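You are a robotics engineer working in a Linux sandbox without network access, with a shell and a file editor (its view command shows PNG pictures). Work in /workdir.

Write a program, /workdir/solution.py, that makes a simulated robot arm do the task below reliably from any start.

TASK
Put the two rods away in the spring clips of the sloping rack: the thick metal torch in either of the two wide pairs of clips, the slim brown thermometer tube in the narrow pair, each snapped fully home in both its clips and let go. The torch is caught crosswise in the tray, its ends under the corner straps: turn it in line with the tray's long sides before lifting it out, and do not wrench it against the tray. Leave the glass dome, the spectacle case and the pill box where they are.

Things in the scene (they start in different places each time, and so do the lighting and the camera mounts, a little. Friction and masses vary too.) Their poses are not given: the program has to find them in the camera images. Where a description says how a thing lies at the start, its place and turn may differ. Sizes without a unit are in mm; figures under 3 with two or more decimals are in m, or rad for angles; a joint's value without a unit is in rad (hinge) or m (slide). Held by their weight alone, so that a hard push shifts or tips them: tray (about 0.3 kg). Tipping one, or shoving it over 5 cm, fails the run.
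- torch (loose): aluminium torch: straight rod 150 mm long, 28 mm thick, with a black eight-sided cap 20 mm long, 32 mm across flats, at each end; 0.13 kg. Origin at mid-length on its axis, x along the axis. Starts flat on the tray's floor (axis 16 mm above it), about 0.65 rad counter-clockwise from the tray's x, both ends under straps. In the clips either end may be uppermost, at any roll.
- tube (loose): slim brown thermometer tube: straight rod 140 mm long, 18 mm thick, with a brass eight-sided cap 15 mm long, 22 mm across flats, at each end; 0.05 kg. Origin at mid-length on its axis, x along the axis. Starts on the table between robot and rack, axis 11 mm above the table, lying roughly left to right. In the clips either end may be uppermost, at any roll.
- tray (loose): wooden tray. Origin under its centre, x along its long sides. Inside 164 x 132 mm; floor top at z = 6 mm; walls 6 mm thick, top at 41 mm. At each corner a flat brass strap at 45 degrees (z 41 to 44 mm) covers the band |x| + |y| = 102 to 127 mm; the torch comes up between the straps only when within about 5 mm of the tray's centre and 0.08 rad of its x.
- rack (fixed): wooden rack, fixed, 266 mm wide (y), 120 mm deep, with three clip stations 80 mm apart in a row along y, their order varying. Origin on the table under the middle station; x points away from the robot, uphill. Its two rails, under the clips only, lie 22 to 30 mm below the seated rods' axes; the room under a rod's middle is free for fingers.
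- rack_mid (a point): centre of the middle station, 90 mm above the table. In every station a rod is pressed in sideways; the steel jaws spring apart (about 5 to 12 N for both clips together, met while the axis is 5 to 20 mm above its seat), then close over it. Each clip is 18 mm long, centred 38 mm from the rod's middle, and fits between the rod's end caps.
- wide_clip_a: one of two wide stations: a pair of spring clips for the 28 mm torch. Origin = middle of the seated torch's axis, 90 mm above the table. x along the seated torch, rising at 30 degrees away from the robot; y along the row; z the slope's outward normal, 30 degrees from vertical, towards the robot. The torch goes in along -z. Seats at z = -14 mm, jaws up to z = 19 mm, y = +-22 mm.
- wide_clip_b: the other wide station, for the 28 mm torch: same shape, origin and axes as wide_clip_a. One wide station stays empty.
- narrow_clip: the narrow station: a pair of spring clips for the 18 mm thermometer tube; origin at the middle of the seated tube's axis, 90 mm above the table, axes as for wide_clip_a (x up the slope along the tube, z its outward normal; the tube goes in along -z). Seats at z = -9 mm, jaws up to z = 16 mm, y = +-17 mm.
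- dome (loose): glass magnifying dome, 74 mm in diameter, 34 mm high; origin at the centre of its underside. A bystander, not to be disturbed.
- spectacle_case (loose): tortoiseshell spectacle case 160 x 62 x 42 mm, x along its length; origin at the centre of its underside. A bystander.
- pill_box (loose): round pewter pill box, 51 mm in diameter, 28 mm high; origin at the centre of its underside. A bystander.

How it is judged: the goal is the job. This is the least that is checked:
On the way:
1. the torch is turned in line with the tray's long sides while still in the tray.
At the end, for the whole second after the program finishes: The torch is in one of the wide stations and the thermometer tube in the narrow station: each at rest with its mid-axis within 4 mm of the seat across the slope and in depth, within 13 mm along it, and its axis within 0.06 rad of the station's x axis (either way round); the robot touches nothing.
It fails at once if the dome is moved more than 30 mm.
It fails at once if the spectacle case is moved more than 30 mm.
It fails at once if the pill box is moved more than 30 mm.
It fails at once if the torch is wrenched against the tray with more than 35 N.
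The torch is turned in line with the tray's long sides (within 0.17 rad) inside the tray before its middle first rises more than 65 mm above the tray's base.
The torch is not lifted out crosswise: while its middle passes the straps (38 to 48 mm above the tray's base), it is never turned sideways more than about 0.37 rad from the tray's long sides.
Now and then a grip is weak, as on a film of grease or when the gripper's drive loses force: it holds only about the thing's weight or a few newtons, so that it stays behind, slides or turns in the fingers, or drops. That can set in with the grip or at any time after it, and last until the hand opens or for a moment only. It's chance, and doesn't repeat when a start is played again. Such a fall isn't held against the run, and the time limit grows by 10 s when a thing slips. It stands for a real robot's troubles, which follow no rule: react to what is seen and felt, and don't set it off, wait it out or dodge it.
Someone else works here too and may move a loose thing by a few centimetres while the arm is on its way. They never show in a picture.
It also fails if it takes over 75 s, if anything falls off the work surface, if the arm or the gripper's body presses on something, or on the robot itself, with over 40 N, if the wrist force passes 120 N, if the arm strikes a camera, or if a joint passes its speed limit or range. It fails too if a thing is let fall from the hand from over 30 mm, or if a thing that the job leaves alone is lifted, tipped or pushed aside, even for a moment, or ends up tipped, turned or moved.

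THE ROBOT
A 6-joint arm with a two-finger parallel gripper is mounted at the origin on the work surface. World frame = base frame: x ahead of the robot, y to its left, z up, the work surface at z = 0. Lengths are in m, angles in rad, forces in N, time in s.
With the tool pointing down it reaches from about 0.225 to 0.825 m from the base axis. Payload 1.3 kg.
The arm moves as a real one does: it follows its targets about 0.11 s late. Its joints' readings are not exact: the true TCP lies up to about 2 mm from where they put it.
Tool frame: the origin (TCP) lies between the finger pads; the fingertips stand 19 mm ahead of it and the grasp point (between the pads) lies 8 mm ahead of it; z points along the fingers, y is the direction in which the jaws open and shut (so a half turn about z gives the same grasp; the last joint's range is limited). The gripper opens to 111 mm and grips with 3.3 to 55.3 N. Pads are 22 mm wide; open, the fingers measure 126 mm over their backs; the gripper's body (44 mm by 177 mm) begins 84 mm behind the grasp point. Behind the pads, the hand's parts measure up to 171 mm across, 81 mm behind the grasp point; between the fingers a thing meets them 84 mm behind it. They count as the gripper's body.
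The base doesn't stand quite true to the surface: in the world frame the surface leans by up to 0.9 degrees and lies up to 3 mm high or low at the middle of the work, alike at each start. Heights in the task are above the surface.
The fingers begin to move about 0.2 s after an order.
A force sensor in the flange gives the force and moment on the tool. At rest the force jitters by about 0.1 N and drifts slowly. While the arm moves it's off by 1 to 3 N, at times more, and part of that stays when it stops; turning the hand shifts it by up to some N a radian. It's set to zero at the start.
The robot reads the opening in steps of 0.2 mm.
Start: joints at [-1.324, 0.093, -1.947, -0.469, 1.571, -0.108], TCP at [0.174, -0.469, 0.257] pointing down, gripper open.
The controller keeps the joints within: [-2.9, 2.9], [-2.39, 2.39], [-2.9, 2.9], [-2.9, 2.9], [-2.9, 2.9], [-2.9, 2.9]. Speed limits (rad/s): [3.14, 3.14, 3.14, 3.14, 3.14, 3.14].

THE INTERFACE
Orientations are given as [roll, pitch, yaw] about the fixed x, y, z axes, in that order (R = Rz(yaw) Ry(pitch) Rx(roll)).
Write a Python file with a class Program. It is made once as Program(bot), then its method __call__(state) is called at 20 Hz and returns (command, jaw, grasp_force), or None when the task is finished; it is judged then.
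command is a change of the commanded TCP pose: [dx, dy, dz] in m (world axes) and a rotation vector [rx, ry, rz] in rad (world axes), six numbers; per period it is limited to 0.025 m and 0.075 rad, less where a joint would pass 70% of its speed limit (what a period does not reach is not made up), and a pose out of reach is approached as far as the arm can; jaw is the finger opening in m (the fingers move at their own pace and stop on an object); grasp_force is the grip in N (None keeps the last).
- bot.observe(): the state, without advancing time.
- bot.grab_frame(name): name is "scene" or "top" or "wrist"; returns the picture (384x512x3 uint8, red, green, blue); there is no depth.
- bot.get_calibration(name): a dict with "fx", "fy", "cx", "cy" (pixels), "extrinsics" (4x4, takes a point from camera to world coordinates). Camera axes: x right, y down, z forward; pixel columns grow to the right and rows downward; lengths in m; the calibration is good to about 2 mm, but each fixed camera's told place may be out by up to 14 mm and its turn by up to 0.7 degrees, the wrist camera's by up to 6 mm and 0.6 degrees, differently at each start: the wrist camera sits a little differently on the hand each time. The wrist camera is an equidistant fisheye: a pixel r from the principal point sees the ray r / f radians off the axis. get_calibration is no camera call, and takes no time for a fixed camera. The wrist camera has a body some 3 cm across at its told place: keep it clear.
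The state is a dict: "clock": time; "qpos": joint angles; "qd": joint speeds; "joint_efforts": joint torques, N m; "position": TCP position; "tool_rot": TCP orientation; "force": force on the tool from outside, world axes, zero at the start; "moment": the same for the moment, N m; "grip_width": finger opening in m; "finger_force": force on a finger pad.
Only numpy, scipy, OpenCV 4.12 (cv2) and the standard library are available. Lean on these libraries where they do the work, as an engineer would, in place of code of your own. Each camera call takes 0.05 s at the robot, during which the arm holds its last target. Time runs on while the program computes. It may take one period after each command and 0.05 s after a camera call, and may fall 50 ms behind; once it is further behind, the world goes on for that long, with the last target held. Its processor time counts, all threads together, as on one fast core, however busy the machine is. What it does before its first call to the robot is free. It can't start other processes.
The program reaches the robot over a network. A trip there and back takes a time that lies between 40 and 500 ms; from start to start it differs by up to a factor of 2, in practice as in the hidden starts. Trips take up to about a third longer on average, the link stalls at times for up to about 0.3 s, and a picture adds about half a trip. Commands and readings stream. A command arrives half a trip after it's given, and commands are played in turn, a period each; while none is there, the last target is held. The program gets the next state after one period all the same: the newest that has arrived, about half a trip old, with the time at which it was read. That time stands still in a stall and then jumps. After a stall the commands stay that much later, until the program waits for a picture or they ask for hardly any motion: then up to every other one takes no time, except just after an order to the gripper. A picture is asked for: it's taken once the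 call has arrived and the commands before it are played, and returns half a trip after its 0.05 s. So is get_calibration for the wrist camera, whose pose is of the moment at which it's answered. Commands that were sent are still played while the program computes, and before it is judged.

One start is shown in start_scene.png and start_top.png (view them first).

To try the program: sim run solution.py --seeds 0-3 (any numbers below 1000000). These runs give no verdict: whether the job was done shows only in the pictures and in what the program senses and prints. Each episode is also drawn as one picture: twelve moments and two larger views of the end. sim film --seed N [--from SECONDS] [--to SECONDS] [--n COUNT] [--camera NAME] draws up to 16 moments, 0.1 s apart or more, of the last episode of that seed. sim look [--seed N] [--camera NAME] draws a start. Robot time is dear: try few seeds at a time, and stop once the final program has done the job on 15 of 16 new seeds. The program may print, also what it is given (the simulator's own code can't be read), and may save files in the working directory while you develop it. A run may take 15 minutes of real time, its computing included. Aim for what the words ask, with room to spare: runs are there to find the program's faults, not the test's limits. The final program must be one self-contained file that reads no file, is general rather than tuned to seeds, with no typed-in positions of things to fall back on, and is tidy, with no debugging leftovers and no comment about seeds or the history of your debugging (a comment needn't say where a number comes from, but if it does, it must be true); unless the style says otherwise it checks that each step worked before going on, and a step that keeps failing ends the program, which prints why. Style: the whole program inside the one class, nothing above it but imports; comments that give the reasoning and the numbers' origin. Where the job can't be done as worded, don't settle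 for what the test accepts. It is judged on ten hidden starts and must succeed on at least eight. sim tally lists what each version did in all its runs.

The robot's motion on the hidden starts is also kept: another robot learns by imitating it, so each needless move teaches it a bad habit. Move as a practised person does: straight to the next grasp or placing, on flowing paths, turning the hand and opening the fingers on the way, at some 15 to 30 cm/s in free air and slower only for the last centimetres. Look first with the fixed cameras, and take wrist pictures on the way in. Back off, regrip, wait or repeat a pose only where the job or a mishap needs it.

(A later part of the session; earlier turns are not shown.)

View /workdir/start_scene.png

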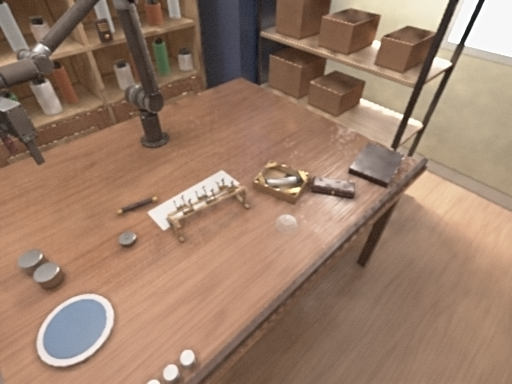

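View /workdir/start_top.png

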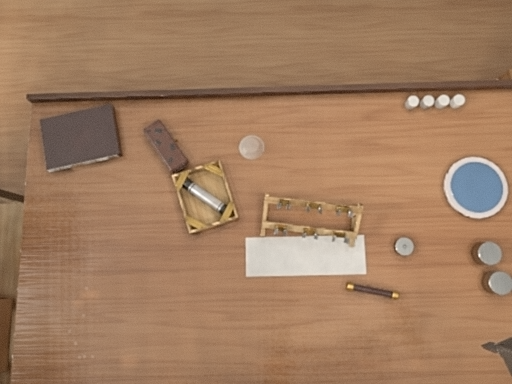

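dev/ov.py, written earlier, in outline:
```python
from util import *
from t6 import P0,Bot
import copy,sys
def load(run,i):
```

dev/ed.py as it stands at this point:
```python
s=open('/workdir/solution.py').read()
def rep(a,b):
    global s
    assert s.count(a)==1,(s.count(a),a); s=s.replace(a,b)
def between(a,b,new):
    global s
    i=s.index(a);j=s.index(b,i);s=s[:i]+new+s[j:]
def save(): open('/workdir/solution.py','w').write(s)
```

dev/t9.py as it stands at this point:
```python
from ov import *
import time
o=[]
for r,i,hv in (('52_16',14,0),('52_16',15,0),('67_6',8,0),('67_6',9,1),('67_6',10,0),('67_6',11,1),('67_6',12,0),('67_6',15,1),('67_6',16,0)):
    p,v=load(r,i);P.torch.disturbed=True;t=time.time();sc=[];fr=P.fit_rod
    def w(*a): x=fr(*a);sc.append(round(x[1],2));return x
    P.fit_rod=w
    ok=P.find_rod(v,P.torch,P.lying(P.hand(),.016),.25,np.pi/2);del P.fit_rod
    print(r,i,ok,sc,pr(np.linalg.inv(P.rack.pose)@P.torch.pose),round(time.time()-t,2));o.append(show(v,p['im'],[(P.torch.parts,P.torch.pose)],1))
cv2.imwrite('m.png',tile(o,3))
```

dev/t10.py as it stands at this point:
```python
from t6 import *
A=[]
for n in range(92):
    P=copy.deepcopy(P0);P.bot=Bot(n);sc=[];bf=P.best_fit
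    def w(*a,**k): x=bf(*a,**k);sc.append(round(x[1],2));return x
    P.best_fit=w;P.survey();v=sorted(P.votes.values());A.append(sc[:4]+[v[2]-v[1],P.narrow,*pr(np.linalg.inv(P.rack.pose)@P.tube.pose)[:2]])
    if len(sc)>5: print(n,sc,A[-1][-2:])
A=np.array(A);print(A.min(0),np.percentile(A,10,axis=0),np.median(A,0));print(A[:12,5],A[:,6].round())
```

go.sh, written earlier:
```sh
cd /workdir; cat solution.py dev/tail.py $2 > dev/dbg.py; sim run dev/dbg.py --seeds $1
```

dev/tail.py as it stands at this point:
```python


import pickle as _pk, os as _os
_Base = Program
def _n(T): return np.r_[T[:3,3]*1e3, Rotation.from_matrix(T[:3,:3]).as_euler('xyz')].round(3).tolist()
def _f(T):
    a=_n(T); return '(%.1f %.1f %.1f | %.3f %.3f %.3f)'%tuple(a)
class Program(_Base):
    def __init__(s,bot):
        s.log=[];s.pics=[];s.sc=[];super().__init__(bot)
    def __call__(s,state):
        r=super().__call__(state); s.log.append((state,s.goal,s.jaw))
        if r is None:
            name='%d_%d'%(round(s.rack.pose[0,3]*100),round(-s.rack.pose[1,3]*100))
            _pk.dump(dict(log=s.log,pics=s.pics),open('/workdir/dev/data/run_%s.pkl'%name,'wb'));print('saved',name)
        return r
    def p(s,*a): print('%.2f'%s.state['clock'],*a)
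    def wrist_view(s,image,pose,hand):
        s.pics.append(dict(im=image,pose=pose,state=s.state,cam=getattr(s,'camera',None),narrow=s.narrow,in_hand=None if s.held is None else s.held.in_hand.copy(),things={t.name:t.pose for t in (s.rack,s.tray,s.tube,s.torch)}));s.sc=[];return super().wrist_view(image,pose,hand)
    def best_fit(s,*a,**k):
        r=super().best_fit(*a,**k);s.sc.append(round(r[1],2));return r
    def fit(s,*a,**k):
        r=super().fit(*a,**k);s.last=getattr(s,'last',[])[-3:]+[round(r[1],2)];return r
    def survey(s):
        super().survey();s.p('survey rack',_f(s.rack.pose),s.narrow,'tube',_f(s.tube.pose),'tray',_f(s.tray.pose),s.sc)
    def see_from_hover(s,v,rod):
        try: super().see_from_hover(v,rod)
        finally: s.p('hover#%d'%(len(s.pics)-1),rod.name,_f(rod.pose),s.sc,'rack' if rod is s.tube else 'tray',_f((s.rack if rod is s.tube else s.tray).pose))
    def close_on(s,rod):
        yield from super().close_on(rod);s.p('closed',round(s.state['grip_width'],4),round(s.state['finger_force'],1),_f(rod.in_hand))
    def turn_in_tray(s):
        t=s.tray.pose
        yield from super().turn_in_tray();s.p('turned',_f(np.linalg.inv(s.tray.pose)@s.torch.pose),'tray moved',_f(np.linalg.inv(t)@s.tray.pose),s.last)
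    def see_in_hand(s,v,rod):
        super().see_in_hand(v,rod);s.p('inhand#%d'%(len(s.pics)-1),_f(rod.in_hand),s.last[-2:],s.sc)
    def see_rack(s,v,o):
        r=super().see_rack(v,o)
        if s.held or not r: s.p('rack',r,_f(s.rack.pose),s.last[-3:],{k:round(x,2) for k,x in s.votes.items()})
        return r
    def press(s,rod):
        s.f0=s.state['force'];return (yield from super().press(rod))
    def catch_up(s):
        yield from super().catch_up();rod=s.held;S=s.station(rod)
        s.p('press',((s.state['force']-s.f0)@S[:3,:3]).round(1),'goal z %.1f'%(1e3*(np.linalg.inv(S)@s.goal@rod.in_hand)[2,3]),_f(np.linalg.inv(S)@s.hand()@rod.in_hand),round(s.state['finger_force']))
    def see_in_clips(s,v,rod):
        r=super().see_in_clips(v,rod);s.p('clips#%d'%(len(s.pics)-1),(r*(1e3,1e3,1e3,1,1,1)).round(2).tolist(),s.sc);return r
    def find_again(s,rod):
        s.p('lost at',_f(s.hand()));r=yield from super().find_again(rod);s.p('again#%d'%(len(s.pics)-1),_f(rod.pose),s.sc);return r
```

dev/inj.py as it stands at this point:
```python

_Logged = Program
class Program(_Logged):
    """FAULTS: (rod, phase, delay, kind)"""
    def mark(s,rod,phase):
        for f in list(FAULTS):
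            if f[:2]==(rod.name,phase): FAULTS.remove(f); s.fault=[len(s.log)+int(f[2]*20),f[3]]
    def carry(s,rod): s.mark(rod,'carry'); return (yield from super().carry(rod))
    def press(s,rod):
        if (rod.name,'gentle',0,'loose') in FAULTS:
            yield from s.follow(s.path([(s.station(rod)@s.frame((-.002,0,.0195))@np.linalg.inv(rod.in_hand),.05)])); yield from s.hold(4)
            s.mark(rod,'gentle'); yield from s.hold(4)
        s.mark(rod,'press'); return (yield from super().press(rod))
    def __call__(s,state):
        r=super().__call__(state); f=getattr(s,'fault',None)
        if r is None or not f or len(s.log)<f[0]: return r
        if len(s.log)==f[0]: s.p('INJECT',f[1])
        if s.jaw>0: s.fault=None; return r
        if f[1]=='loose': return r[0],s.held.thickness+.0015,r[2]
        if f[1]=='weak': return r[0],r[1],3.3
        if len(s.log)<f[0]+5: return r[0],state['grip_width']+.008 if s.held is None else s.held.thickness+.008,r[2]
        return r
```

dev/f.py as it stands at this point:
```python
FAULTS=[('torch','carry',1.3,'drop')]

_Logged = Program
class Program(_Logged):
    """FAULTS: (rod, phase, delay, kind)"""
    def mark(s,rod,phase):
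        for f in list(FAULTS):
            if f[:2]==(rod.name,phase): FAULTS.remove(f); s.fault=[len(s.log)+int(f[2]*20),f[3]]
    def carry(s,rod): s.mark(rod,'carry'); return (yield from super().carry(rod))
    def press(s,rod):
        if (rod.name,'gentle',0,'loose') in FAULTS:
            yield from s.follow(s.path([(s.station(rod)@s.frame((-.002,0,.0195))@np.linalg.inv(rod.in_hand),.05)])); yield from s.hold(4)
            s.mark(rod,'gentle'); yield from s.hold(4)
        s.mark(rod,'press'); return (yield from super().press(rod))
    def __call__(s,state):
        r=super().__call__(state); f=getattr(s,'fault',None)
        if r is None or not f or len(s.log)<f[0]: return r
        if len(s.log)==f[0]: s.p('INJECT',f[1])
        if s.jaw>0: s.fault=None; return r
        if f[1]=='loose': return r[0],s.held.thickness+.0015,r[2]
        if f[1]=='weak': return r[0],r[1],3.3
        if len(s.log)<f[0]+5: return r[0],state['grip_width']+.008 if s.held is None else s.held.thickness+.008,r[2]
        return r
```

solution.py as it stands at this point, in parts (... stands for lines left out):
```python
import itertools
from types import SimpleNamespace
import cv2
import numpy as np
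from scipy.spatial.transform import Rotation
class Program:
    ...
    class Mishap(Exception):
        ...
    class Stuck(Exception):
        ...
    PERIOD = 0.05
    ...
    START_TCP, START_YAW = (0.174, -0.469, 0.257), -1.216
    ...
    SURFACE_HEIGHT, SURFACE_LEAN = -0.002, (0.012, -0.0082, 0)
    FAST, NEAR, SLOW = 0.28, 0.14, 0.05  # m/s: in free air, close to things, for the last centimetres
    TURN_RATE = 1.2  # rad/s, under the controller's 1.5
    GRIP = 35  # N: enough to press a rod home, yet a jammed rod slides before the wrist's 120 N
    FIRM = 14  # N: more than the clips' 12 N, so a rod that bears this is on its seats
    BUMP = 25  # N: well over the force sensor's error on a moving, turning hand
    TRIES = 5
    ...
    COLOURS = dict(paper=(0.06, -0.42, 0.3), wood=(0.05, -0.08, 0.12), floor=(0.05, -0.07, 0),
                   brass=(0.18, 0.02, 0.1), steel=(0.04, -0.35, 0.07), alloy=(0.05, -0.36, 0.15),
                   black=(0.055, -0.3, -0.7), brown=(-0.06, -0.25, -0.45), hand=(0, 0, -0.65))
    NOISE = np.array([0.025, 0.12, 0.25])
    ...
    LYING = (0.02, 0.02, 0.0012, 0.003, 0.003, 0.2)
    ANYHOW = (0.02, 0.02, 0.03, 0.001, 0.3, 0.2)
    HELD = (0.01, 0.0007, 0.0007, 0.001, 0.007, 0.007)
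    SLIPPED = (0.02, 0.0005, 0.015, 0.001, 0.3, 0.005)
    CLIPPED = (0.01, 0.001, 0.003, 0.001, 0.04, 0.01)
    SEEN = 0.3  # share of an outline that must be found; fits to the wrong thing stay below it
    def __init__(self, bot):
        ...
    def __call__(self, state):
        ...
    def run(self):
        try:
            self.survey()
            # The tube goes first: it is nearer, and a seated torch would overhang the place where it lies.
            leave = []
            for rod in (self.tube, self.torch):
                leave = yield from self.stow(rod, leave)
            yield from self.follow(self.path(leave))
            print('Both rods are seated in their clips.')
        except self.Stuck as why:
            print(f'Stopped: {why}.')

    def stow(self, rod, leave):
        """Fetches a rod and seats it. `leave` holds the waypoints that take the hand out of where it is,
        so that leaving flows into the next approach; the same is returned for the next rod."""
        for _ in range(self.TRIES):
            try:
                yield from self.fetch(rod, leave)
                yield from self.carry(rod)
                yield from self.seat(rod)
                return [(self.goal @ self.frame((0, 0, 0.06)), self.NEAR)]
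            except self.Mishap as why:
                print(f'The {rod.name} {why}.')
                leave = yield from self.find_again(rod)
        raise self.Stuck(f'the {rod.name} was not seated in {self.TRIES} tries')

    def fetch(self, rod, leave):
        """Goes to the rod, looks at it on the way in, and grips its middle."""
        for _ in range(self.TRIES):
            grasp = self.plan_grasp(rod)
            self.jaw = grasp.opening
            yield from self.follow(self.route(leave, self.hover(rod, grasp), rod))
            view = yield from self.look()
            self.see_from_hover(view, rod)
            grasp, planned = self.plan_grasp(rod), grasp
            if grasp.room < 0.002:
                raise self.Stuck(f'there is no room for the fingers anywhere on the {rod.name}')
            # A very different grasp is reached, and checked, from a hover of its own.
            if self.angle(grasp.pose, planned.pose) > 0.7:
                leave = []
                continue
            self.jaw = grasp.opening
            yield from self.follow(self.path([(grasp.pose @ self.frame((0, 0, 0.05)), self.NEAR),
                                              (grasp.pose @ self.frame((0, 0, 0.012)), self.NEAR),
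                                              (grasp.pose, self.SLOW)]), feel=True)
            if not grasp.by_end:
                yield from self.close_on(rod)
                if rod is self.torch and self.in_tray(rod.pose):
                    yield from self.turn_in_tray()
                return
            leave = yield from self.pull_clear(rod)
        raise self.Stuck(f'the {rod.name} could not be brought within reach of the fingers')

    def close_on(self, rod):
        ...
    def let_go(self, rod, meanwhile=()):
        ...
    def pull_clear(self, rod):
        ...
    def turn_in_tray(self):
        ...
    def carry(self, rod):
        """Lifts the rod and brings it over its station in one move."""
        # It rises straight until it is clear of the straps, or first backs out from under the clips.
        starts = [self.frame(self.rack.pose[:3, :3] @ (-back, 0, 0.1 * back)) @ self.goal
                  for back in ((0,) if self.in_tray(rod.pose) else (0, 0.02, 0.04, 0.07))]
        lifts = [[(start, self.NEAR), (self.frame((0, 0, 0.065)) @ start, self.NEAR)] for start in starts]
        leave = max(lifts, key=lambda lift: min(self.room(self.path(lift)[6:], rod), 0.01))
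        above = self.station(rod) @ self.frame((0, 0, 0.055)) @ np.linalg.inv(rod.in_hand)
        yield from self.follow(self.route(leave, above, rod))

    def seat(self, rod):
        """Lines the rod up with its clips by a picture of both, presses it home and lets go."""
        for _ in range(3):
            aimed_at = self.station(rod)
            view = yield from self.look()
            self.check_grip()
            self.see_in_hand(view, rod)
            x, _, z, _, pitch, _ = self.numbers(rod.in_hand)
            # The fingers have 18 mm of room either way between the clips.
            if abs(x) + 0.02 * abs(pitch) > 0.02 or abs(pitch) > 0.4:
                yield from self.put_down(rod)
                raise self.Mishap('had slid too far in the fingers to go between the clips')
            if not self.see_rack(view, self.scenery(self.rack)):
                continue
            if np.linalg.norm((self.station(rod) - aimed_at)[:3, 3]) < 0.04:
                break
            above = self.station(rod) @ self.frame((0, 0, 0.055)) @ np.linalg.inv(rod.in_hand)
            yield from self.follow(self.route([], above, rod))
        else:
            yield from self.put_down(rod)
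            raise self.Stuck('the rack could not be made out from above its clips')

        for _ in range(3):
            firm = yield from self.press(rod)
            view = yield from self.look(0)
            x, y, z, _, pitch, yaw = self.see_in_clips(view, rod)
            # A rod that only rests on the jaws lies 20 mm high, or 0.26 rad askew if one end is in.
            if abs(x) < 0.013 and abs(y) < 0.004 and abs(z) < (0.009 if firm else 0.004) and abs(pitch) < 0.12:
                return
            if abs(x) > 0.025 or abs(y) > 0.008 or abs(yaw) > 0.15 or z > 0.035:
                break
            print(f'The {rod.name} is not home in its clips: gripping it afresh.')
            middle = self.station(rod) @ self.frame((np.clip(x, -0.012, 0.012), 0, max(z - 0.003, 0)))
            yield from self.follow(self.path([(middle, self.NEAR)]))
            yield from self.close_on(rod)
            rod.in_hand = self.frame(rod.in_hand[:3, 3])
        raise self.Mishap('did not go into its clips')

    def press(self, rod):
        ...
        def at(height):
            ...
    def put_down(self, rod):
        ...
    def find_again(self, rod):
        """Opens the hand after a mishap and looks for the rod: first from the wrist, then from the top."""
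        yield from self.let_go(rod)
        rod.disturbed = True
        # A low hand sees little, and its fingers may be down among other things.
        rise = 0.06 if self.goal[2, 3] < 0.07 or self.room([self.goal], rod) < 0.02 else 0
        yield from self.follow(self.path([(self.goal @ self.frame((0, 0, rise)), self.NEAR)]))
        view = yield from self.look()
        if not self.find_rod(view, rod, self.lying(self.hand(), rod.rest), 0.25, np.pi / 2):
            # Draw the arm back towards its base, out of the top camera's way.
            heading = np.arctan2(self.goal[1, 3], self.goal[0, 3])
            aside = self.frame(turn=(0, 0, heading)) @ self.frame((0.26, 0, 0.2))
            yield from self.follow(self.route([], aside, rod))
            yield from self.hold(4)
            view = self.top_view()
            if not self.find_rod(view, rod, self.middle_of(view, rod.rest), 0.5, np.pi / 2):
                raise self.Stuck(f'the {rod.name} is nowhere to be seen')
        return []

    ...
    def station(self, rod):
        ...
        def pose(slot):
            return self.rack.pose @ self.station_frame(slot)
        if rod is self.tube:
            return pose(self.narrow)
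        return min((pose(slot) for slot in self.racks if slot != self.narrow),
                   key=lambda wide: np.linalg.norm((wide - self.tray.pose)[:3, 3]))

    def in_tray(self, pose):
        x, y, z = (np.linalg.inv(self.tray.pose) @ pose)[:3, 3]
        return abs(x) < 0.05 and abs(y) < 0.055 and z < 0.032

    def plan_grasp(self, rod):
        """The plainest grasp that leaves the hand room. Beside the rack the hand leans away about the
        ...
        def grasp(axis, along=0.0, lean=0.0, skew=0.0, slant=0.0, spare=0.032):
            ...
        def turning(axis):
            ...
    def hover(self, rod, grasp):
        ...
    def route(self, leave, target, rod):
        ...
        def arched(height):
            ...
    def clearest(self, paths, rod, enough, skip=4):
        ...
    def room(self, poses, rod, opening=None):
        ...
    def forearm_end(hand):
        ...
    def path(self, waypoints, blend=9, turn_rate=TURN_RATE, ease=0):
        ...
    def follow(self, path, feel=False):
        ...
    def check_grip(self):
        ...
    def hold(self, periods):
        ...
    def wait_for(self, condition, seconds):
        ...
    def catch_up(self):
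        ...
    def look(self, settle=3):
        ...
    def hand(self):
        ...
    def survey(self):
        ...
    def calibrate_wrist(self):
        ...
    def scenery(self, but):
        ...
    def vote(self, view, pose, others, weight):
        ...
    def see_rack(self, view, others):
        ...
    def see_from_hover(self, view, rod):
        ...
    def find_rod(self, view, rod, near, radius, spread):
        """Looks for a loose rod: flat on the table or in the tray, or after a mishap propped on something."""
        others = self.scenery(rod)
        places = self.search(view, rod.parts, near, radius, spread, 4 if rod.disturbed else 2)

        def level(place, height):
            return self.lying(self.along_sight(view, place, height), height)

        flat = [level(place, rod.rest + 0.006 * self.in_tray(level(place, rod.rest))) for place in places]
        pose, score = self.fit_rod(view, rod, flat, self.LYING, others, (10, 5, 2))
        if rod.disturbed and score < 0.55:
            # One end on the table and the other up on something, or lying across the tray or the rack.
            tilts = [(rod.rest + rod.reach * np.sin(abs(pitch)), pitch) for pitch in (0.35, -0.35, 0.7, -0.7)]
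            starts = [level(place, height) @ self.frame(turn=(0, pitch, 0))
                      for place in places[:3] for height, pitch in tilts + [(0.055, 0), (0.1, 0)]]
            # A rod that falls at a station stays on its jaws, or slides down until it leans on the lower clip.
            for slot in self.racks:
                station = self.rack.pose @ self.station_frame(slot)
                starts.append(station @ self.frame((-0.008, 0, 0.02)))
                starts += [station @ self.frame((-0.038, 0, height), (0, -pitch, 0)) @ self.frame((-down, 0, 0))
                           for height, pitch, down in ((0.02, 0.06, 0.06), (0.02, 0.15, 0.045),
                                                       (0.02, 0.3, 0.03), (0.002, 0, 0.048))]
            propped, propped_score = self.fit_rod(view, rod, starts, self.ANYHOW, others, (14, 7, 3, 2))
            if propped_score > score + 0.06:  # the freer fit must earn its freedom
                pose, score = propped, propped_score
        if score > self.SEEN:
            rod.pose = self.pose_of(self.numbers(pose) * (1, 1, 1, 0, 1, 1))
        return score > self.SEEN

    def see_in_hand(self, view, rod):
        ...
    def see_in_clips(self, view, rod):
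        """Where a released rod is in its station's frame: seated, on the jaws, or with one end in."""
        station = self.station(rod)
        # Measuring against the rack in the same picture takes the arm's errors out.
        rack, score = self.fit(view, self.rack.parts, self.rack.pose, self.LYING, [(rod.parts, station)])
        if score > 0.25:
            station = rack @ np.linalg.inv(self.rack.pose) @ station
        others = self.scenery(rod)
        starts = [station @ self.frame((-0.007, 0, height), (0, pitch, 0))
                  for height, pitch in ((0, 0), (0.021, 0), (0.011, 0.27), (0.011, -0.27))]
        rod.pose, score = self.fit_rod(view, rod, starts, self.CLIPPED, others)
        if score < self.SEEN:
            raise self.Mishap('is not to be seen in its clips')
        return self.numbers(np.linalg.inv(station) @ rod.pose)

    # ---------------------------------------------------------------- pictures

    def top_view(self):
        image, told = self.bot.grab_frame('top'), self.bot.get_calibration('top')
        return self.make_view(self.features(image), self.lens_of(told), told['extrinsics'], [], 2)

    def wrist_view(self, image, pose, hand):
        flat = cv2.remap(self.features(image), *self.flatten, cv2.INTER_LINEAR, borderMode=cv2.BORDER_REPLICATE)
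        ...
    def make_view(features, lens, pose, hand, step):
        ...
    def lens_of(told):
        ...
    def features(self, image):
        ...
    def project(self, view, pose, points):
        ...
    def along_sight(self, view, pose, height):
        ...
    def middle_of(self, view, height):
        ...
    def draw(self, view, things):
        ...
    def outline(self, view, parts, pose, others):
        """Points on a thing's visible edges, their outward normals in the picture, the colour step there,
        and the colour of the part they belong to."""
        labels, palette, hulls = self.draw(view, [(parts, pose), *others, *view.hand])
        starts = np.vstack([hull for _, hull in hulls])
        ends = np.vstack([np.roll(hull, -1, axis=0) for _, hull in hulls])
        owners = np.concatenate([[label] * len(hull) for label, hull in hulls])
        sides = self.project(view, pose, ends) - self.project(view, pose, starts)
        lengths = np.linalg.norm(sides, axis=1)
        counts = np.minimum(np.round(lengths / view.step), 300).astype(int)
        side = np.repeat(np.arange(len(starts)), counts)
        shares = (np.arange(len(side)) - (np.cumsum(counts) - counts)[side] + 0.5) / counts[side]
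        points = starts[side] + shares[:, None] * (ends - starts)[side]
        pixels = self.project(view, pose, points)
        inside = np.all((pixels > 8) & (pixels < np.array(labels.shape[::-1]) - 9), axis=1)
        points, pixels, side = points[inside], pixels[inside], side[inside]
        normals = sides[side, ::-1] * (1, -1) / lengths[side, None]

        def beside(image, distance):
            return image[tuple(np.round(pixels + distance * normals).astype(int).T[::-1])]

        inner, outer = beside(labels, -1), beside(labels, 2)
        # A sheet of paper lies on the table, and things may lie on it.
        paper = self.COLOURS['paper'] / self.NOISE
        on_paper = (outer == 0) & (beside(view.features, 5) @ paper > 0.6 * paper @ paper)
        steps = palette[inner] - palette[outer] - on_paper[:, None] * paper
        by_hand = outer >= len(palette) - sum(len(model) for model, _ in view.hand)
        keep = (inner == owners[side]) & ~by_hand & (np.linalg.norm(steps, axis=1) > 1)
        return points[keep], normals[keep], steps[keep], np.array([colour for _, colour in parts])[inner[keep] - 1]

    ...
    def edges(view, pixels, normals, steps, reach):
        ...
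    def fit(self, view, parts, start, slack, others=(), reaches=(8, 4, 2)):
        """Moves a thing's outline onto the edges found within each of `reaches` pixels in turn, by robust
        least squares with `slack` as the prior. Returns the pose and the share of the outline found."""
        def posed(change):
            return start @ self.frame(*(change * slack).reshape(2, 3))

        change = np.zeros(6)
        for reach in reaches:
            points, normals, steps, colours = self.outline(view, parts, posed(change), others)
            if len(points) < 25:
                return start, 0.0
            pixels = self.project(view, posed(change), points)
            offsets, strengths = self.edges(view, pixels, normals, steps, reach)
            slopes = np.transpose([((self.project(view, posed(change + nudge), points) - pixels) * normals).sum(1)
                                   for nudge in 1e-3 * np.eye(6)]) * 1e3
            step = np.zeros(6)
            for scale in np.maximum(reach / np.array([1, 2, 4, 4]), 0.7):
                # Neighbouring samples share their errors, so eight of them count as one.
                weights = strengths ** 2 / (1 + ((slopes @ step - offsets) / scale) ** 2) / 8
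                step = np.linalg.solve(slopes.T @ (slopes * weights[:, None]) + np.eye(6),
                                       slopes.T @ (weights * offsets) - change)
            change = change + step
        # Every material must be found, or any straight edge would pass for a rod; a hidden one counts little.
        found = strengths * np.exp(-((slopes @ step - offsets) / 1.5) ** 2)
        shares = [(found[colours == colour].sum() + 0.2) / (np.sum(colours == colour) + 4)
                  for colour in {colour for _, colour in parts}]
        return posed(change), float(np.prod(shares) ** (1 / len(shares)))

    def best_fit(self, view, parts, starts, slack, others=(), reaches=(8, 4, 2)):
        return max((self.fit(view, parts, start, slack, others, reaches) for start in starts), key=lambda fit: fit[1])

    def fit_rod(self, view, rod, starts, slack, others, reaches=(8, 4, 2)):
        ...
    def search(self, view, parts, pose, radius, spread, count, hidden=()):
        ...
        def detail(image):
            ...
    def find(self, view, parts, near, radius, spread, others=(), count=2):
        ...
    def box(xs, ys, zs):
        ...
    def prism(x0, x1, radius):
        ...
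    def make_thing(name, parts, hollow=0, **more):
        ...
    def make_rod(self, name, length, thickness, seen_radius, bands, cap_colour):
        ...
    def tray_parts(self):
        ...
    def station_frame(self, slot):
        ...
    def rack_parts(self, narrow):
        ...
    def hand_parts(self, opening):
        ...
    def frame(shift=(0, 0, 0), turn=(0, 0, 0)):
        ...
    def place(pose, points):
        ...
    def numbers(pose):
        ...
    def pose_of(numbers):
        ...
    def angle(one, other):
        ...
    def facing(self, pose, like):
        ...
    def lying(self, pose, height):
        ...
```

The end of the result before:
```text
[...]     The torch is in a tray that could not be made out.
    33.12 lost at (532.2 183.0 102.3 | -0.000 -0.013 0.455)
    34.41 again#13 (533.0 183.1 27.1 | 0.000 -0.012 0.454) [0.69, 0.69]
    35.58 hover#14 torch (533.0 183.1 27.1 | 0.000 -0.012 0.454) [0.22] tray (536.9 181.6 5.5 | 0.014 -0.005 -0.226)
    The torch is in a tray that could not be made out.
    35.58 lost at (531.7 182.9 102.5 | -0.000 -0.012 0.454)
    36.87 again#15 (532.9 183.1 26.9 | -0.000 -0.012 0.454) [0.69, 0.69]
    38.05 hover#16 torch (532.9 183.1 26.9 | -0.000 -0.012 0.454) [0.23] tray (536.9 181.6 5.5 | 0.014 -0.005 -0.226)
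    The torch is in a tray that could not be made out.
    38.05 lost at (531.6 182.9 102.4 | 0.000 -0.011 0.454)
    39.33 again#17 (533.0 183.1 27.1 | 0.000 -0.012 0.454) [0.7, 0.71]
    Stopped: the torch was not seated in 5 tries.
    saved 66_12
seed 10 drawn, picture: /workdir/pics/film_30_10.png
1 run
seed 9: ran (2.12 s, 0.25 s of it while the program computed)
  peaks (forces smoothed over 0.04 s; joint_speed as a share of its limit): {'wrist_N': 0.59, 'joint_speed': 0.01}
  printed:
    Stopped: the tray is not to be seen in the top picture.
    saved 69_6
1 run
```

```bash
cd /workdir; sim film --seed 10 --from 9.7 --to 11.2 --n 12 --camera wrist; cd dev; python3 - <<'E'
from ov import *
p,v=load('67_6',9) if len(L('run_67_6')['pics'])>9 else (None,None)
P.torch.disturbed=True;P.find_rod(v,P.torch,P.lying(P.hand(),.016),.25,np.pi/2)
Q,n,c,col=P.outline(v,P.torch.parts,P.torch.pose,P.scenery(P.torch));uv=P.project(v,P.torch.pose,Q);o,st=P.edges(v,uv,n,c,2)
for k in set(col): print(k,(col==k).sum(),st[col==k].round(1))
print(uv[col=='black'].round())
E
```

```bash
cd /workdir; cp $(ls -t pics/part_*_10.png | head -1) dev/m2.png
```

View /workdir/dev/m2.png

```text
picture: /workdir/pics/part_2_10.png
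alloy 63 [0.  0.1 0.1 0.  0.  0.  0.  0.  1.  1.  1.  1.  1.  1.  1.  1.  1.  1.  1.  1.  0.2 0.1 0.1 0.1 0.1 1.  1.  1.  1.  1.  1.  1.  1.  1.  0.9 0.6 0.5 0.6 0.7
 0.7 0.4 0.2 1.  1.  1.  1.  1.  1.  1.  1.  0.7 1.  1.  1.  1.  1.  0.5 0.1 0.1 0.1 0.  0.1 0.1]
black 23 [0.  0.  0.  0.  0.  0.  0.1 0.2 0.2 0.  0.  0.  0.1 0.  0.1 0.  0.  0.  0.  0.  0.  0.  0. ]
[[302. 347.]
 [302. 344.]
 [303. 341.]
 [303. 338.]
 [303. 335.]
 [304. 332.]
 [305. 329.]
 [307. 327.]
 [310. 327.]
 [341. 370.]
 [339. 373.]
 [337. 371.]
 [337. 367.]
 [337. 364.]
 [337. 362.]
 [337. 359.]
 [469. 377.]
 [467. 375.]
 [466. 372.]
 [465. 369.]
 [464. 366.]
 [464. 362.]
 [463. 359.]]
```

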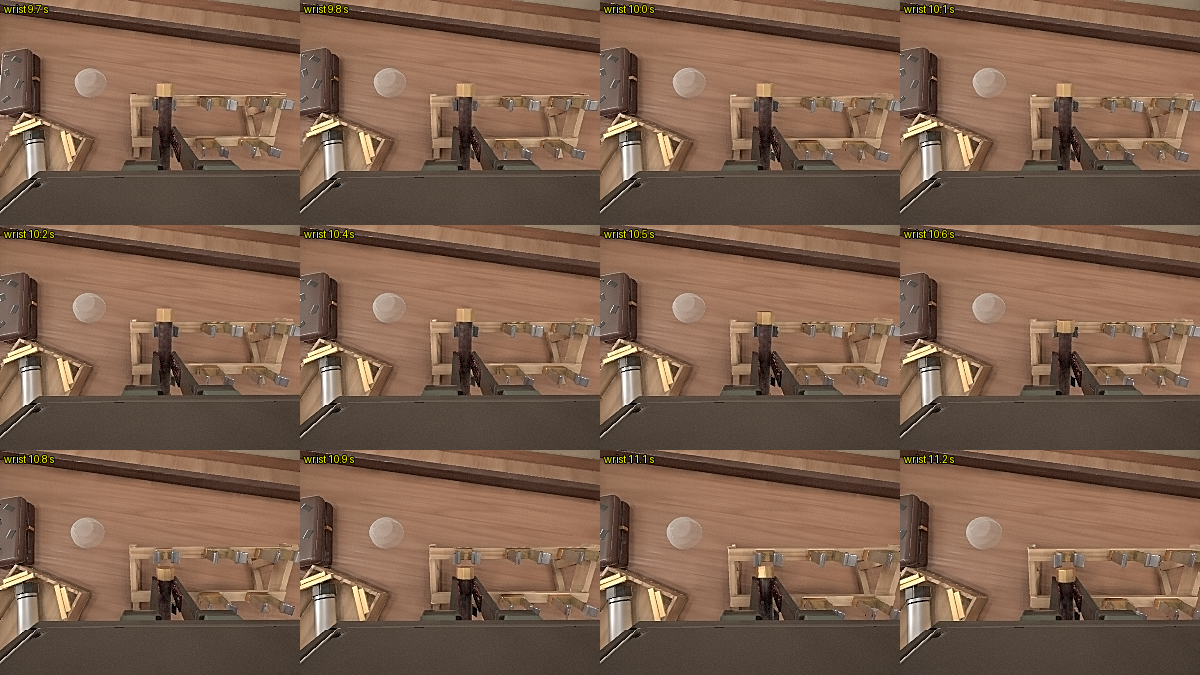

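```bash
cd /workdir/dev; python3 - <<'E'
from ed import *
between("        # Every material must be found","    def best_fit",'''        found = strengths * np.exp(-((slopes @ step - offsets) / 1.5) ** 2)
        materials = {colour for _, colour in parts}
        if len(materials) != 2:
            return posed(change), found.mean()
        # Of a rod, body and caps must both be found, or any straight edge would pass for it.
        body, caps = ((found[colours == colour].sum() + 0.2) / (np.sum(colours == colour) + 4) for colour in materials)
        return posed(change), np.sqrt(body * caps)

''')
rep("by_hand = outer >= len","by_hand = np.maximum(outer, beside(labels, -4)) >= len")
between("        for _ in range(self.TRIES):\n            try:","    def fetch(",'''        for _ in range(self.TRIES):
            try:
                yield from self.fetch(rod, leave)
                yield from self.carry(rod)
                yield from self.line_up(rod)
                yield from self.press_home(rod)
                return [(self.goal @ self.frame((0, 0, 0.06)), self.NEAR)]
            except self.Mishap as why:
                print(f'The {rod.name} {why}.')
                yield from self.recover(rod)
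                leave = []
                if self.seated(np.linalg.inv(self.station(rod)) @ self.facing(rod.pose, self.rack.pose), 0.003):
                    return leave
        raise self.Stuck(f'the {rod.name} was not seated in {self.TRIES} tries')

''')
rep("            yield from self.follow(self.path(leave))\n","            yield from self.follow(self.path(leave or [(self.goal, self.NEAR)]))\n")
between("    def seat(self","        # A low hand sees little",'''    def line_up(self, rod):
        """Measures the rod in the fingers and the rack below it in one picture."""
        for _ in range(3):
            aimed_at = self.station(rod)
            view = yield from self.look()
            self.check_grip()
            self.see_in_hand(view, rod)
            x, _, _, _, pitch, _ = self.numbers(rod.in_hand)
            # The fingers have 18 mm of room either way between the clips.
            if abs(x) + 0.02 * abs(pitch) > 0.018 or abs(pitch) > 0.4:
                raise self.Mishap('has slid too far in the fingers to go between the clips')
            if self.see_rack(view, self.scenery(self.rack)):
                if np.linalg.norm((self.station(rod) - aimed_at)[:3, 3]) < 0.04:
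                    return
                # The narrow station is not where it seemed from afar.
                yield from self.follow(self.route([], self.above_station(rod), rod))
        raise self.Mishap('is over a rack that could not be made out')

    def press_home(self, rod):
        """Presses the rod along the slope's normal until its seats push back, lets go, and looks."""
        # A released rod slides down to its upper cap, 8 mm on, so it is put in a little low. An off-centre
        # grip is shared between the fingers' room and that play.
        x = rod.in_hand[0, 3]
        station = self.station(rod) @ self.frame((np.clip(-0.002, x - 0.014, x + 0.014), 0, 0))

        def at(height):
            return station @ self.frame((0, 0, height)) @ np.linalg.inv(rod.in_hand)

        free = self.state['force']
        # The force is reported too late to stop on, but the arm is a spring of some 3 N a millimetre
        # (measured): it aims 6 mm past the seats, and further only if they have not pushed back by then.
        approach, depth = [(at(0.042), 2 * self.SLOW), (at(0.028), 2 * self.SLOW)], 0.006
        for last in (False, True):
            yield from self.follow(self.path(approach + [(at(-depth), self.SLOW)], blend=7))
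            view = yield from self.look()
            self.check_grip()
            height = (np.linalg.inv(station) @ self.hand() @ rod.in_hand)[2, 3]
            firm = (self.state['force'] - free) @ station[:3, 2] > self.FIRM and height < 0.005
            if firm:
                break
            # The rod may have slid up the fingers. Left on top of the jaws it would run off down the slope,
            # so it is not let go unless it is seen to be in.
            seen = self.see_in_clips(view, rod)
            if last and self.seated(seen, 0.004):
                break
            if last or not self.seated(seen, 0.012):
                rod.in_hand = np.linalg.inv(self.hand()) @ rod.pose
                raise self.Mishap('did not go into its clips')
            approach, depth = [], depth + 0.004 + max(seen[2, 3], 0)
        # Ease off while the fingers start to open, so that the hand does not spring forward.
        yield from self.let_go(rod, self.path([(at(0.006 - depth), self.SLOW)], blend=3))
        view = yield from self.look(0)
        if not self.seated(self.see_in_clips(view, rod), 0.009 if firm else 0.005):
            raise self.Mishap('is not home in its clips')

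    def seated(self, offset, depth):
        """Whether a pose in a station's frame is home, give or take a depth. A rod on top of the jaws
        lies 20 mm high, and one with only one end in lies 0.26 rad askew."""
        x, y, z, _, pitch, yaw = np.abs(self.numbers(offset))
        return x < 0.015 and y < 0.005 and z < depth and max(pitch, yaw) < 0.12

    def put_down(self, rod):
        """Lays a badly held rod on a free place before the rack, where it can be gripped afresh."""
        x, _, z = rod.in_hand[:3, 3]
        height = max(rod.rest - z + 0.002, 0.0135)  # the rod just off the table, or else the fingertips
        spots = [self.lying(self.rack.pose @ self.frame((-back, side, 0)), height)
                 for back in (0.17, 0.22) for side in (0, 0.08, -0.08, -0.16)]
        spots.sort(key=lambda spot: np.linalg.norm((spot - self.goal)[:3, 3]))
        spot = max(spots, key=lambda spot: min(self.room([spot], rod), 0.03))
        clear = self.above_station(rod) @ rod.in_hand
        yield from self.follow(self.route([(clear, self.NEAR)], self.frame((0, 0, 0.06)) @ spot, rod))
        self.grip = 12  # light, so that the table levels a dangling rod
        yield from self.follow(self.path([(spot, 2 * self.SLOW)]))

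    def recover(self, rod):
        """After a mishap: frees the hand and looks for the rod, first from the wrist, then from the top."""
        try:
            if self.held and self.goal[2, 3] > 0.06:
                self.check_grip()
                yield from self.put_down(rod)
        except self.Mishap:
            pass  # it has fallen, so there is nothing to lay down
        self.grip = self.GRIP
        yield from self.let_go(rod)
        rod.disturbed = True
''')
rep("""nowhere to be seen')
        return []
""","""nowhere to be seen')
""")
rep('''        above = self.station(rod) @ self.frame((0, 0, 0.055)) @ np.linalg.inv(rod.in_hand)
        yield from self.follow(self.route(leave, above, rod))
''','''        yield from self.follow(self.route(leave, self.above_station(rod), rod))
''')
rep('''    def in_tray(self''','''    def above_station(self, rod):
        """The hand's pose with the rod 55 mm over its seat: clear of the jaws even by the top camera's guess."""
        return self.station(rod) @ self.frame((0, 0, 0.055)) @ np.linalg.inv(rod.in_hand)

    def in_tray(self''')
between("    def catch_up","    def look(","")
rep("        return self.numbers(np.linalg.inv(station) @ rod.pose)","        return np.linalg.inv(station) @ rod.pose")
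rep("Where a released rod is in","Where a rod is in")
rep('''                starts.append(station @ self.frame((-0.008, 0, 0.02)))
''','''                starts += self.lodged(station)
''')
rep("A rod that falls at a station stays on its jaws, or slides","A rod that falls at a station lodges in it, or slides")
rep('''        starts = [station @ self.frame((-0.007, 0, height), (0, pitch, 0))
                  for height, pitch in ((0, 0), (0.021, 0), (0.011, 0.27), (0.011, -0.27))]
        rod.pose, score = self.fit_rod(view, rod, starts, self.CLIPPED, others)
''','''        rod.pose, score = self.fit_rod(view, rod, self.lodged(station), self.CLIPPED, self.scenery(rod))
''')
rep('''@ station
        others = self.scenery(rod)
''','''@ station
''')
rep("""station's frame: seated, on the jaws, or with one end in.\"\"\"""","""station's frame.\"\"\"""")
rep('''    # ---------------------------------------------------------------- pictures
''','''    def lodged(self, station):
        """The ways a rod can lie in a station: seated, on top of the jaws, or with either end in."""
        return [station @ self.frame((-0.005, 0, height), (0, pitch, 0))
                for height, pitch in ((0, 0), (0.018, 0), (0.01, 0.26), (0.01, -0.26))]

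    # ---------------------------------------------------------------- pictures
''')
save()
s=open('tail.py').read()
a=s.index("    def press(");s=s[:a]+'''    def press_home(s,rod):
        s.f0=s.state['force'];s.pressing=True
        try: yield from super().press_home(rod)
        finally: s.pressing=False
    def look(s,*a):
        v=yield from super().look(*a)
        if getattr(s,'pressing',0) and s.held:
            rod=s.held;S=s.station(rod)
            s.p('press',((s.state['force']-s.f0)@S[:3,:3]).round(1),'goal z %.1f'%(1e3*(np.linalg.inv(S)@s.goal@rod.in_hand)[2,3]),_f(np.linalg.inv(S)@s.hand()@rod.in_hand),round(s.state['finger_force']))
        return v
    def see_in_clips(s,v,rod):
        r=super().see_in_clips(v,rod);s.p('clips#%d'%(len(s.pics)-1),_f(r),s.sc);return r
    def recover(s,rod):
        s.p('lost at',_f(s.hand()),s.state['finger_force']);yield from super().recover(rod);s.p('again#%d'%(len(s.pics)-1),_f(rod.pose),s.sc)
'''
s=s.replace("round(r[1],2)","round(float(r[1]),2)").replace("round(x,2)","round(float(x),2)")
open('tail.py','w').write(s)
s=open('inj.py').read()
a=s.index("    def press(");b=s.index("    def __call__")
s=s[:a]+'''    def press_home(s,rod):
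        if (rod.name,'slide',0,'') in FAULTS:
            # the rod ends up 22 mm further up the fingers, as it does when a weak grip slides on the jaws
            FAULTS.remove((rod.name,'slide',0,''));true=rod.in_hand
            rod.in_hand=s.frame((0,0,-.024))@true
        s.mark(rod,'press'); return (yield from super().press_home(rod))
'''+s[b:];open('inj.py','w').write(s)
E
python3 t9.py; python3 t10.py | tail -6
mk(){ (echo "FAULTS=$1"; cat inj.py) > f.py; }
mk "[('tube','slide',0,''),('torch','slide',0,'')]"; bash go.sh 10 dev/f.py
mk "[('torch','carry',1.3,'drop')]"; bash go.sh 9 dev/f.py
```

```text
52_16 14 False [np.float64(0.15), np.float64(0.28)] [-28.343  -0.876 137.091  -0.001  -0.522  -0.004] 0.58
52_16 15 True [np.float64(0.19), np.float64(0.63)] [-97.399   1.202  56.12   -0.018  -0.621  -0.068] 0.53
67_6 8 True [np.float64(0.18), np.float64(0.42)] [-69.929  80.899  49.82   -0.015  -0.561  -0.013] 0.55
67_6 9 True [np.float64(0.2), np.float64(0.44)] [-70.697  79.641  51.573  -0.014  -0.51    0.014] 0.59
67_6 10 True [np.float64(0.2), np.float64(0.44)] [-71.343  78.998  51.196  -0.014  -0.509   0.012] 0.54
67_6 11 True [np.float64(0.21), np.float64(0.41)] [-72.455  77.581  51.221  -0.014  -0.543   0.015] 0.54
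67_6 12 True [np.float64(0.1), np.float64(0.4)] [-64.619  78.429  49.264  -0.015  -0.65    0.024] 0.48
67_6 15 True [np.float64(0.22), np.float64(0.36)] [-72.792  77.641  48.629  -0.014  -0.5    -0.003] 0.5
67_6 16 True [np.float64(0.23), np.float64(0.36)] [-72.656  77.616  48.825  -0.014  -0.502  -0.002] 0.5
42 [np.float64(0.86), np.float64(0.49), np.float64(0.56), np.float64(0.52), np.float64(0.19), 0.0] [np.float64(-169.159), np.float64(32.142)]
47 [np.float64(0.83), np.float64(0.58), np.float64(0.49), np.float64(0.51), np.float64(0.5), np.float64(0.81)] [np.float64(-28.999), np.float64(2.387)]
58 [np.float64(0.83), np.float64(0.51), np.float64(0.55), np.float64(0.55), np.float64(0.17), 0.0] [np.float64(-94.74), np.float64(319.928)]
63 [np.float64(0.88), np.float64(0.53), np.float64(0.55), np.float64(0.43), np.float64(0.2), np.float64(0.39)] [np.float64(-117.388), np.float64(-88.889)]
65 [np.float64(0.78), np.float64(0.39), np.float64(0.42), np.float64(0.54), np.float64(0.22), np.float64(0.4)] [np.float64(-203.371), np.float64(-121.906)]
69 [np.float64(0.84), np.float64(0.37), np.float64(0.54), np.float64(0.53), np.float64(0.14), 0.0] [np.float64(-141.445), np.float64(-1.488)]
seed 10: ran (50.28 s, 4.07 s of it while the program computed)
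  peaks (forces smoothed over 0.04 s; joint_speed as a share of its limit): {'wrist_N': 15.62, 'joint_speed': 0.4}
  printed:
    0.49 survey rack (655.6 -119.7 2.0 | 0.010 -0.010 0.163) 1 tube (506.2 -19.4 12.9 | -0.009 -0.012 1.620) tray (537.2 186.7 4.7 | 0.013 -0.006 -0.196) [0.83, 0.54, 0.42, 0.46, 0.17, 0.0]
    4.15 hover#1 tube (507.8 -17.1 12.7 | 0.000 -0.012 1.625) [0.62, 0.4, 0.42] rack (656.1 -121.2 2.7 | 0.012 -0.010 0.170)
    5.96 closed 0.0172 35.0 (-0.0 0.0 -3.0 | 0.000 0.000 0.000)
    8.82 inhand#2 (-1.3 0.1 -3.0 | -0.000 -0.001 -0.002) [0.28, 0.29] [0.58, 0.55]
    8.82 rack True (656.8 -119.4 1.4 | 0.011 -0.010 0.170) [0.5, 0.5, 0.56] {-1: 2.58, 0: 2.48, 1: 2.9}
    10.50 press [0.5 0.3 0. ] goal z -6.0 (-1.9 0.3 -5.4 | -0.000 -0.000 0.000) 35
    10.50 clips#3 (-1.3 0.8 17.0 | 0.000 -0.020 -0.000) [0.63, 0.53]
    The tube did not go into its clips.
    10.50 lost at (631.4 -43.6 110.6 | 0.012 -0.532 0.165) 34.99896705150604
    14.64 again#4 (476.0 -69.3 12.1 | 0.000 -0.010 0.176) [0.45, 0.48, 0.48, 0.47]
    16.23 hover#5 tube (475.3 -68.4 12.0 | -0.000 -0.010 0.176) [0.49, 0.5, 0.52, 0.53] rack (656.8 -119.4 1.4 | 0.011 -0.010 0.170)
    18.39 closed 0.0172 35.0 (-0.0 0.0 -2.9 | 0.000 0.000 0.000)
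    20.36 inhand#6 (-1.8 0.1 -2.8 | 0.000 -0.002 -0.005) [0.29, 0.3] [0.53, 0.55]
    20.36 rack True (656.5 -119.6 1.5 | 0.011 -0.010 0.169) [0.51, 0.49, 0.56] {-1: 3.6, 0: 3.46, 1: 4.02}
    22.06 press [-3.   2.2 14.4] goal z -6.0 (1.2 -0.9 -1.6 | 0.007 -0.015 -0.005) 35
    22.68 clips#8 (-11.5 -0.5 10.4 | 0.000 0.273 0.001) [0.35, 0.39]
    The tube is not home in its clips.
    22.68 lost at (641.5 -38.8 93.1 | 0.014 -0.531 0.172) 0.0
    24.37 again#9 (633.1 -44.2 86.6 | 0.000 -0.563 0.167) [0.3, 0.3, 0.52, 0.52]
    26.73 hover#10 torch (533.3 183.1 26.6 | 0.000 -0.013 0.455) [0.52, 0.69, 0.68] tray (533.8 185.3 4.7 | 0.014 -0.005 -0.215)
    28.56 closed 0.0273 35.0 (0.0 0.0 -0.0 | 0.000 0.000 0.000)
    30.30 turned (-0.6 -1.3 22.8 | -0.004 -0.001 0.003) tray moved (0.1 -0.4 -0.4 | 0.001 0.001 -0.002) [0.29, 0.19, 0.33, 0.37]
    33.02 inhand#13 (-0.2 -0.0 -0.0 | 0.000 -0.000 -0.002) [0.25, 0.29] [0.62, 0.3]
    33.02 rack True (657.0 -117.0 2.3 | 0.012 -0.010 0.174) [0.5, 0.53, 0.58] {-1: 4.6, 0: 4.53, 1: 5.19}
    34.69 press [-0.8 -0.5  3.2] goal z -6.0 (-2.4 -3.2 -4.3 | -0.005 -0.001 -0.006) 35
    34.69 clips#14 (-2.0 -0.5 18.4 | 0.000 -0.009 -0.003) [0.64, 0.33]
    The torch did not go into its clips.
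    34.69 lost at (645.0 -123.6 108.1 | 0.012 -0.535 0.162) 34.998902678489685
    38.90 again#15 (489.3 -146.9 17.0 | -0.000 -0.010 0.172) [0.8, 0.79]
    40.10 hover#16 torch (489.1 -145.6 16.6 | 0.000 -0.010 0.175) [0.79, 0.79] tray (533.7 184.9 4.4 | 0.015 -0.005 -0.217)
    41.89 closed 0.0273 35.0 (0.0 0.0 -0.0 | 0.000 0.000 0.000)
    43.86 inhand#17 (-5.3 -0.2 -5.8 | -0.000 0.008 -0.002) [0.24, 0.33] [0.21, 0.46, 0.59, 0.43]
    43.86 rack True (656.7 -119.3 2.5 | 0.012 -0.010 0.171) [0.49, 0.52, 0.6] {-1: 5.59, 0: 5.57, 1: 6.4}
    45.51 press [-3.2  3.4 16.5] goal z -6.0 (1.1 -2.4 -0.8 | -0.000 -0.014 -0.004) 35
    The torch is not to be seen in its clips.
    46.13 lost at (657.3 -117.9 97.9 | 0.014 -0.542 0.169) 0.0
    47.81 again#20 (647.5 -122.7 84.8 | 0.000 -0.513 0.157) [0.29, 0.31, 0.7, 0.68]
    Both rods are seated in their clips.
    saved 66_12
seed 10 drawn, picture: /workdir/pics/film_32_10.png
1 run
seed 9: ran (25.41 s, 1.68 s of it while the program computed)
  peaks (forces smoothed over 0.04 s; joint_speed as a share of its limit): {'wrist_N': 16.87, 'joint_speed': 0.4}; upsets: ['tube was moved 22 mm at 2.5 s']
  printed:
    0.51 survey rack (687.1 -58.0 3.0 | 0.011 -0.009 0.113) -1 tube (448.4 -56.8 12.0 | -0.006 -0.013 1.400) tray (544.4 163.2 4.4 | 0.011 -0.010 0.161) [0.85, 0.39, 0.53, 0.7, 0.42]
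    3.67 rack False (687.1 -58.0 3.0 | 0.011 -0.009 0.113) [0.69, 0.7, 0.42] {-1: 0.43, 0: 0.39, 1: 0.39}
    3.67 hover#1 tube (415.0 -71.6 11.7 | 0.000 -0.013 1.399) [0.41, 0.41] rack (687.1 -58.0 3.0 | 0.011 -0.009 0.113)
    5.58 closed 0.0172 35.0 (0.0 0.0 -2.5 | 0.000 0.000 0.000)
    8.61 inhand#2 (0.0 0.1 -2.5 | -0.000 -0.001 -0.001) [0.23, 0.27] [0.5, 0.46, 0.54, 0.41]
    8.61 rack True (673.8 -60.0 3.8 | 0.012 -0.009 0.109) [0.39, 0.31, 0.31] {-1: 1.21, 0: 1.02, 1: 1.02}
    10.36 press [-3.4  3.3 16.4] goal z -6.0 (2.0 -1.6 -0.4 | 0.007 -0.018 -0.004) 35
    10.98 clips#4 (-10.4 -0.3 0.4 | -0.000 0.000 -0.002) [0.48, 0.39]
    13.58 hover#5 torch (533.4 166.4 26.3 | 0.000 -0.014 0.838) [0.49, 0.46, 0.45] tray (532.8 165.2 4.3 | 0.011 -0.010 0.163)
    15.45 closed 0.0273 35.0 (0.0 0.0 -0.0 | 0.000 0.000 0.000)
    17.26 turned (-0.4 1.5 22.1 | -0.000 -0.001 0.003) tray moved (0.6 -0.3 0.5 | 0.001 -0.002 -0.002) [0.17, 0.15, 0.3, 0.31]
    18.51 INJECT drop
    The torch slipped out of the fingers.
    19.38 lost at (635.6 14.6 143.5 | 0.011 -0.533 0.102) 0.0
    Stopped: the torch is nowhere to be seen.
    saved 67_6
seed 9 drawn, picture: /workdir/pics/film_33_9.png
1 run
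Traceback (most recent call last):
  File "/workdir/dev/t10.py", line 6, in <module>
    P.best_fit=w;P.survey();v=sorted(P.votes.values());A.append(sc[:4]+[v[2]-v[1],P.narrow,*pr(np.linalg.inv(P.rack.pose)@P.tube.pose)[:2]])
                 ~~~~~~~~^^
  File "/workdir/dev/../solution.py", line 523, in survey
    raise self.Stuck('the tube is not to be seen in the top picture')
solution.Program.Stuck: the tube is not to be seen in the top picture
```

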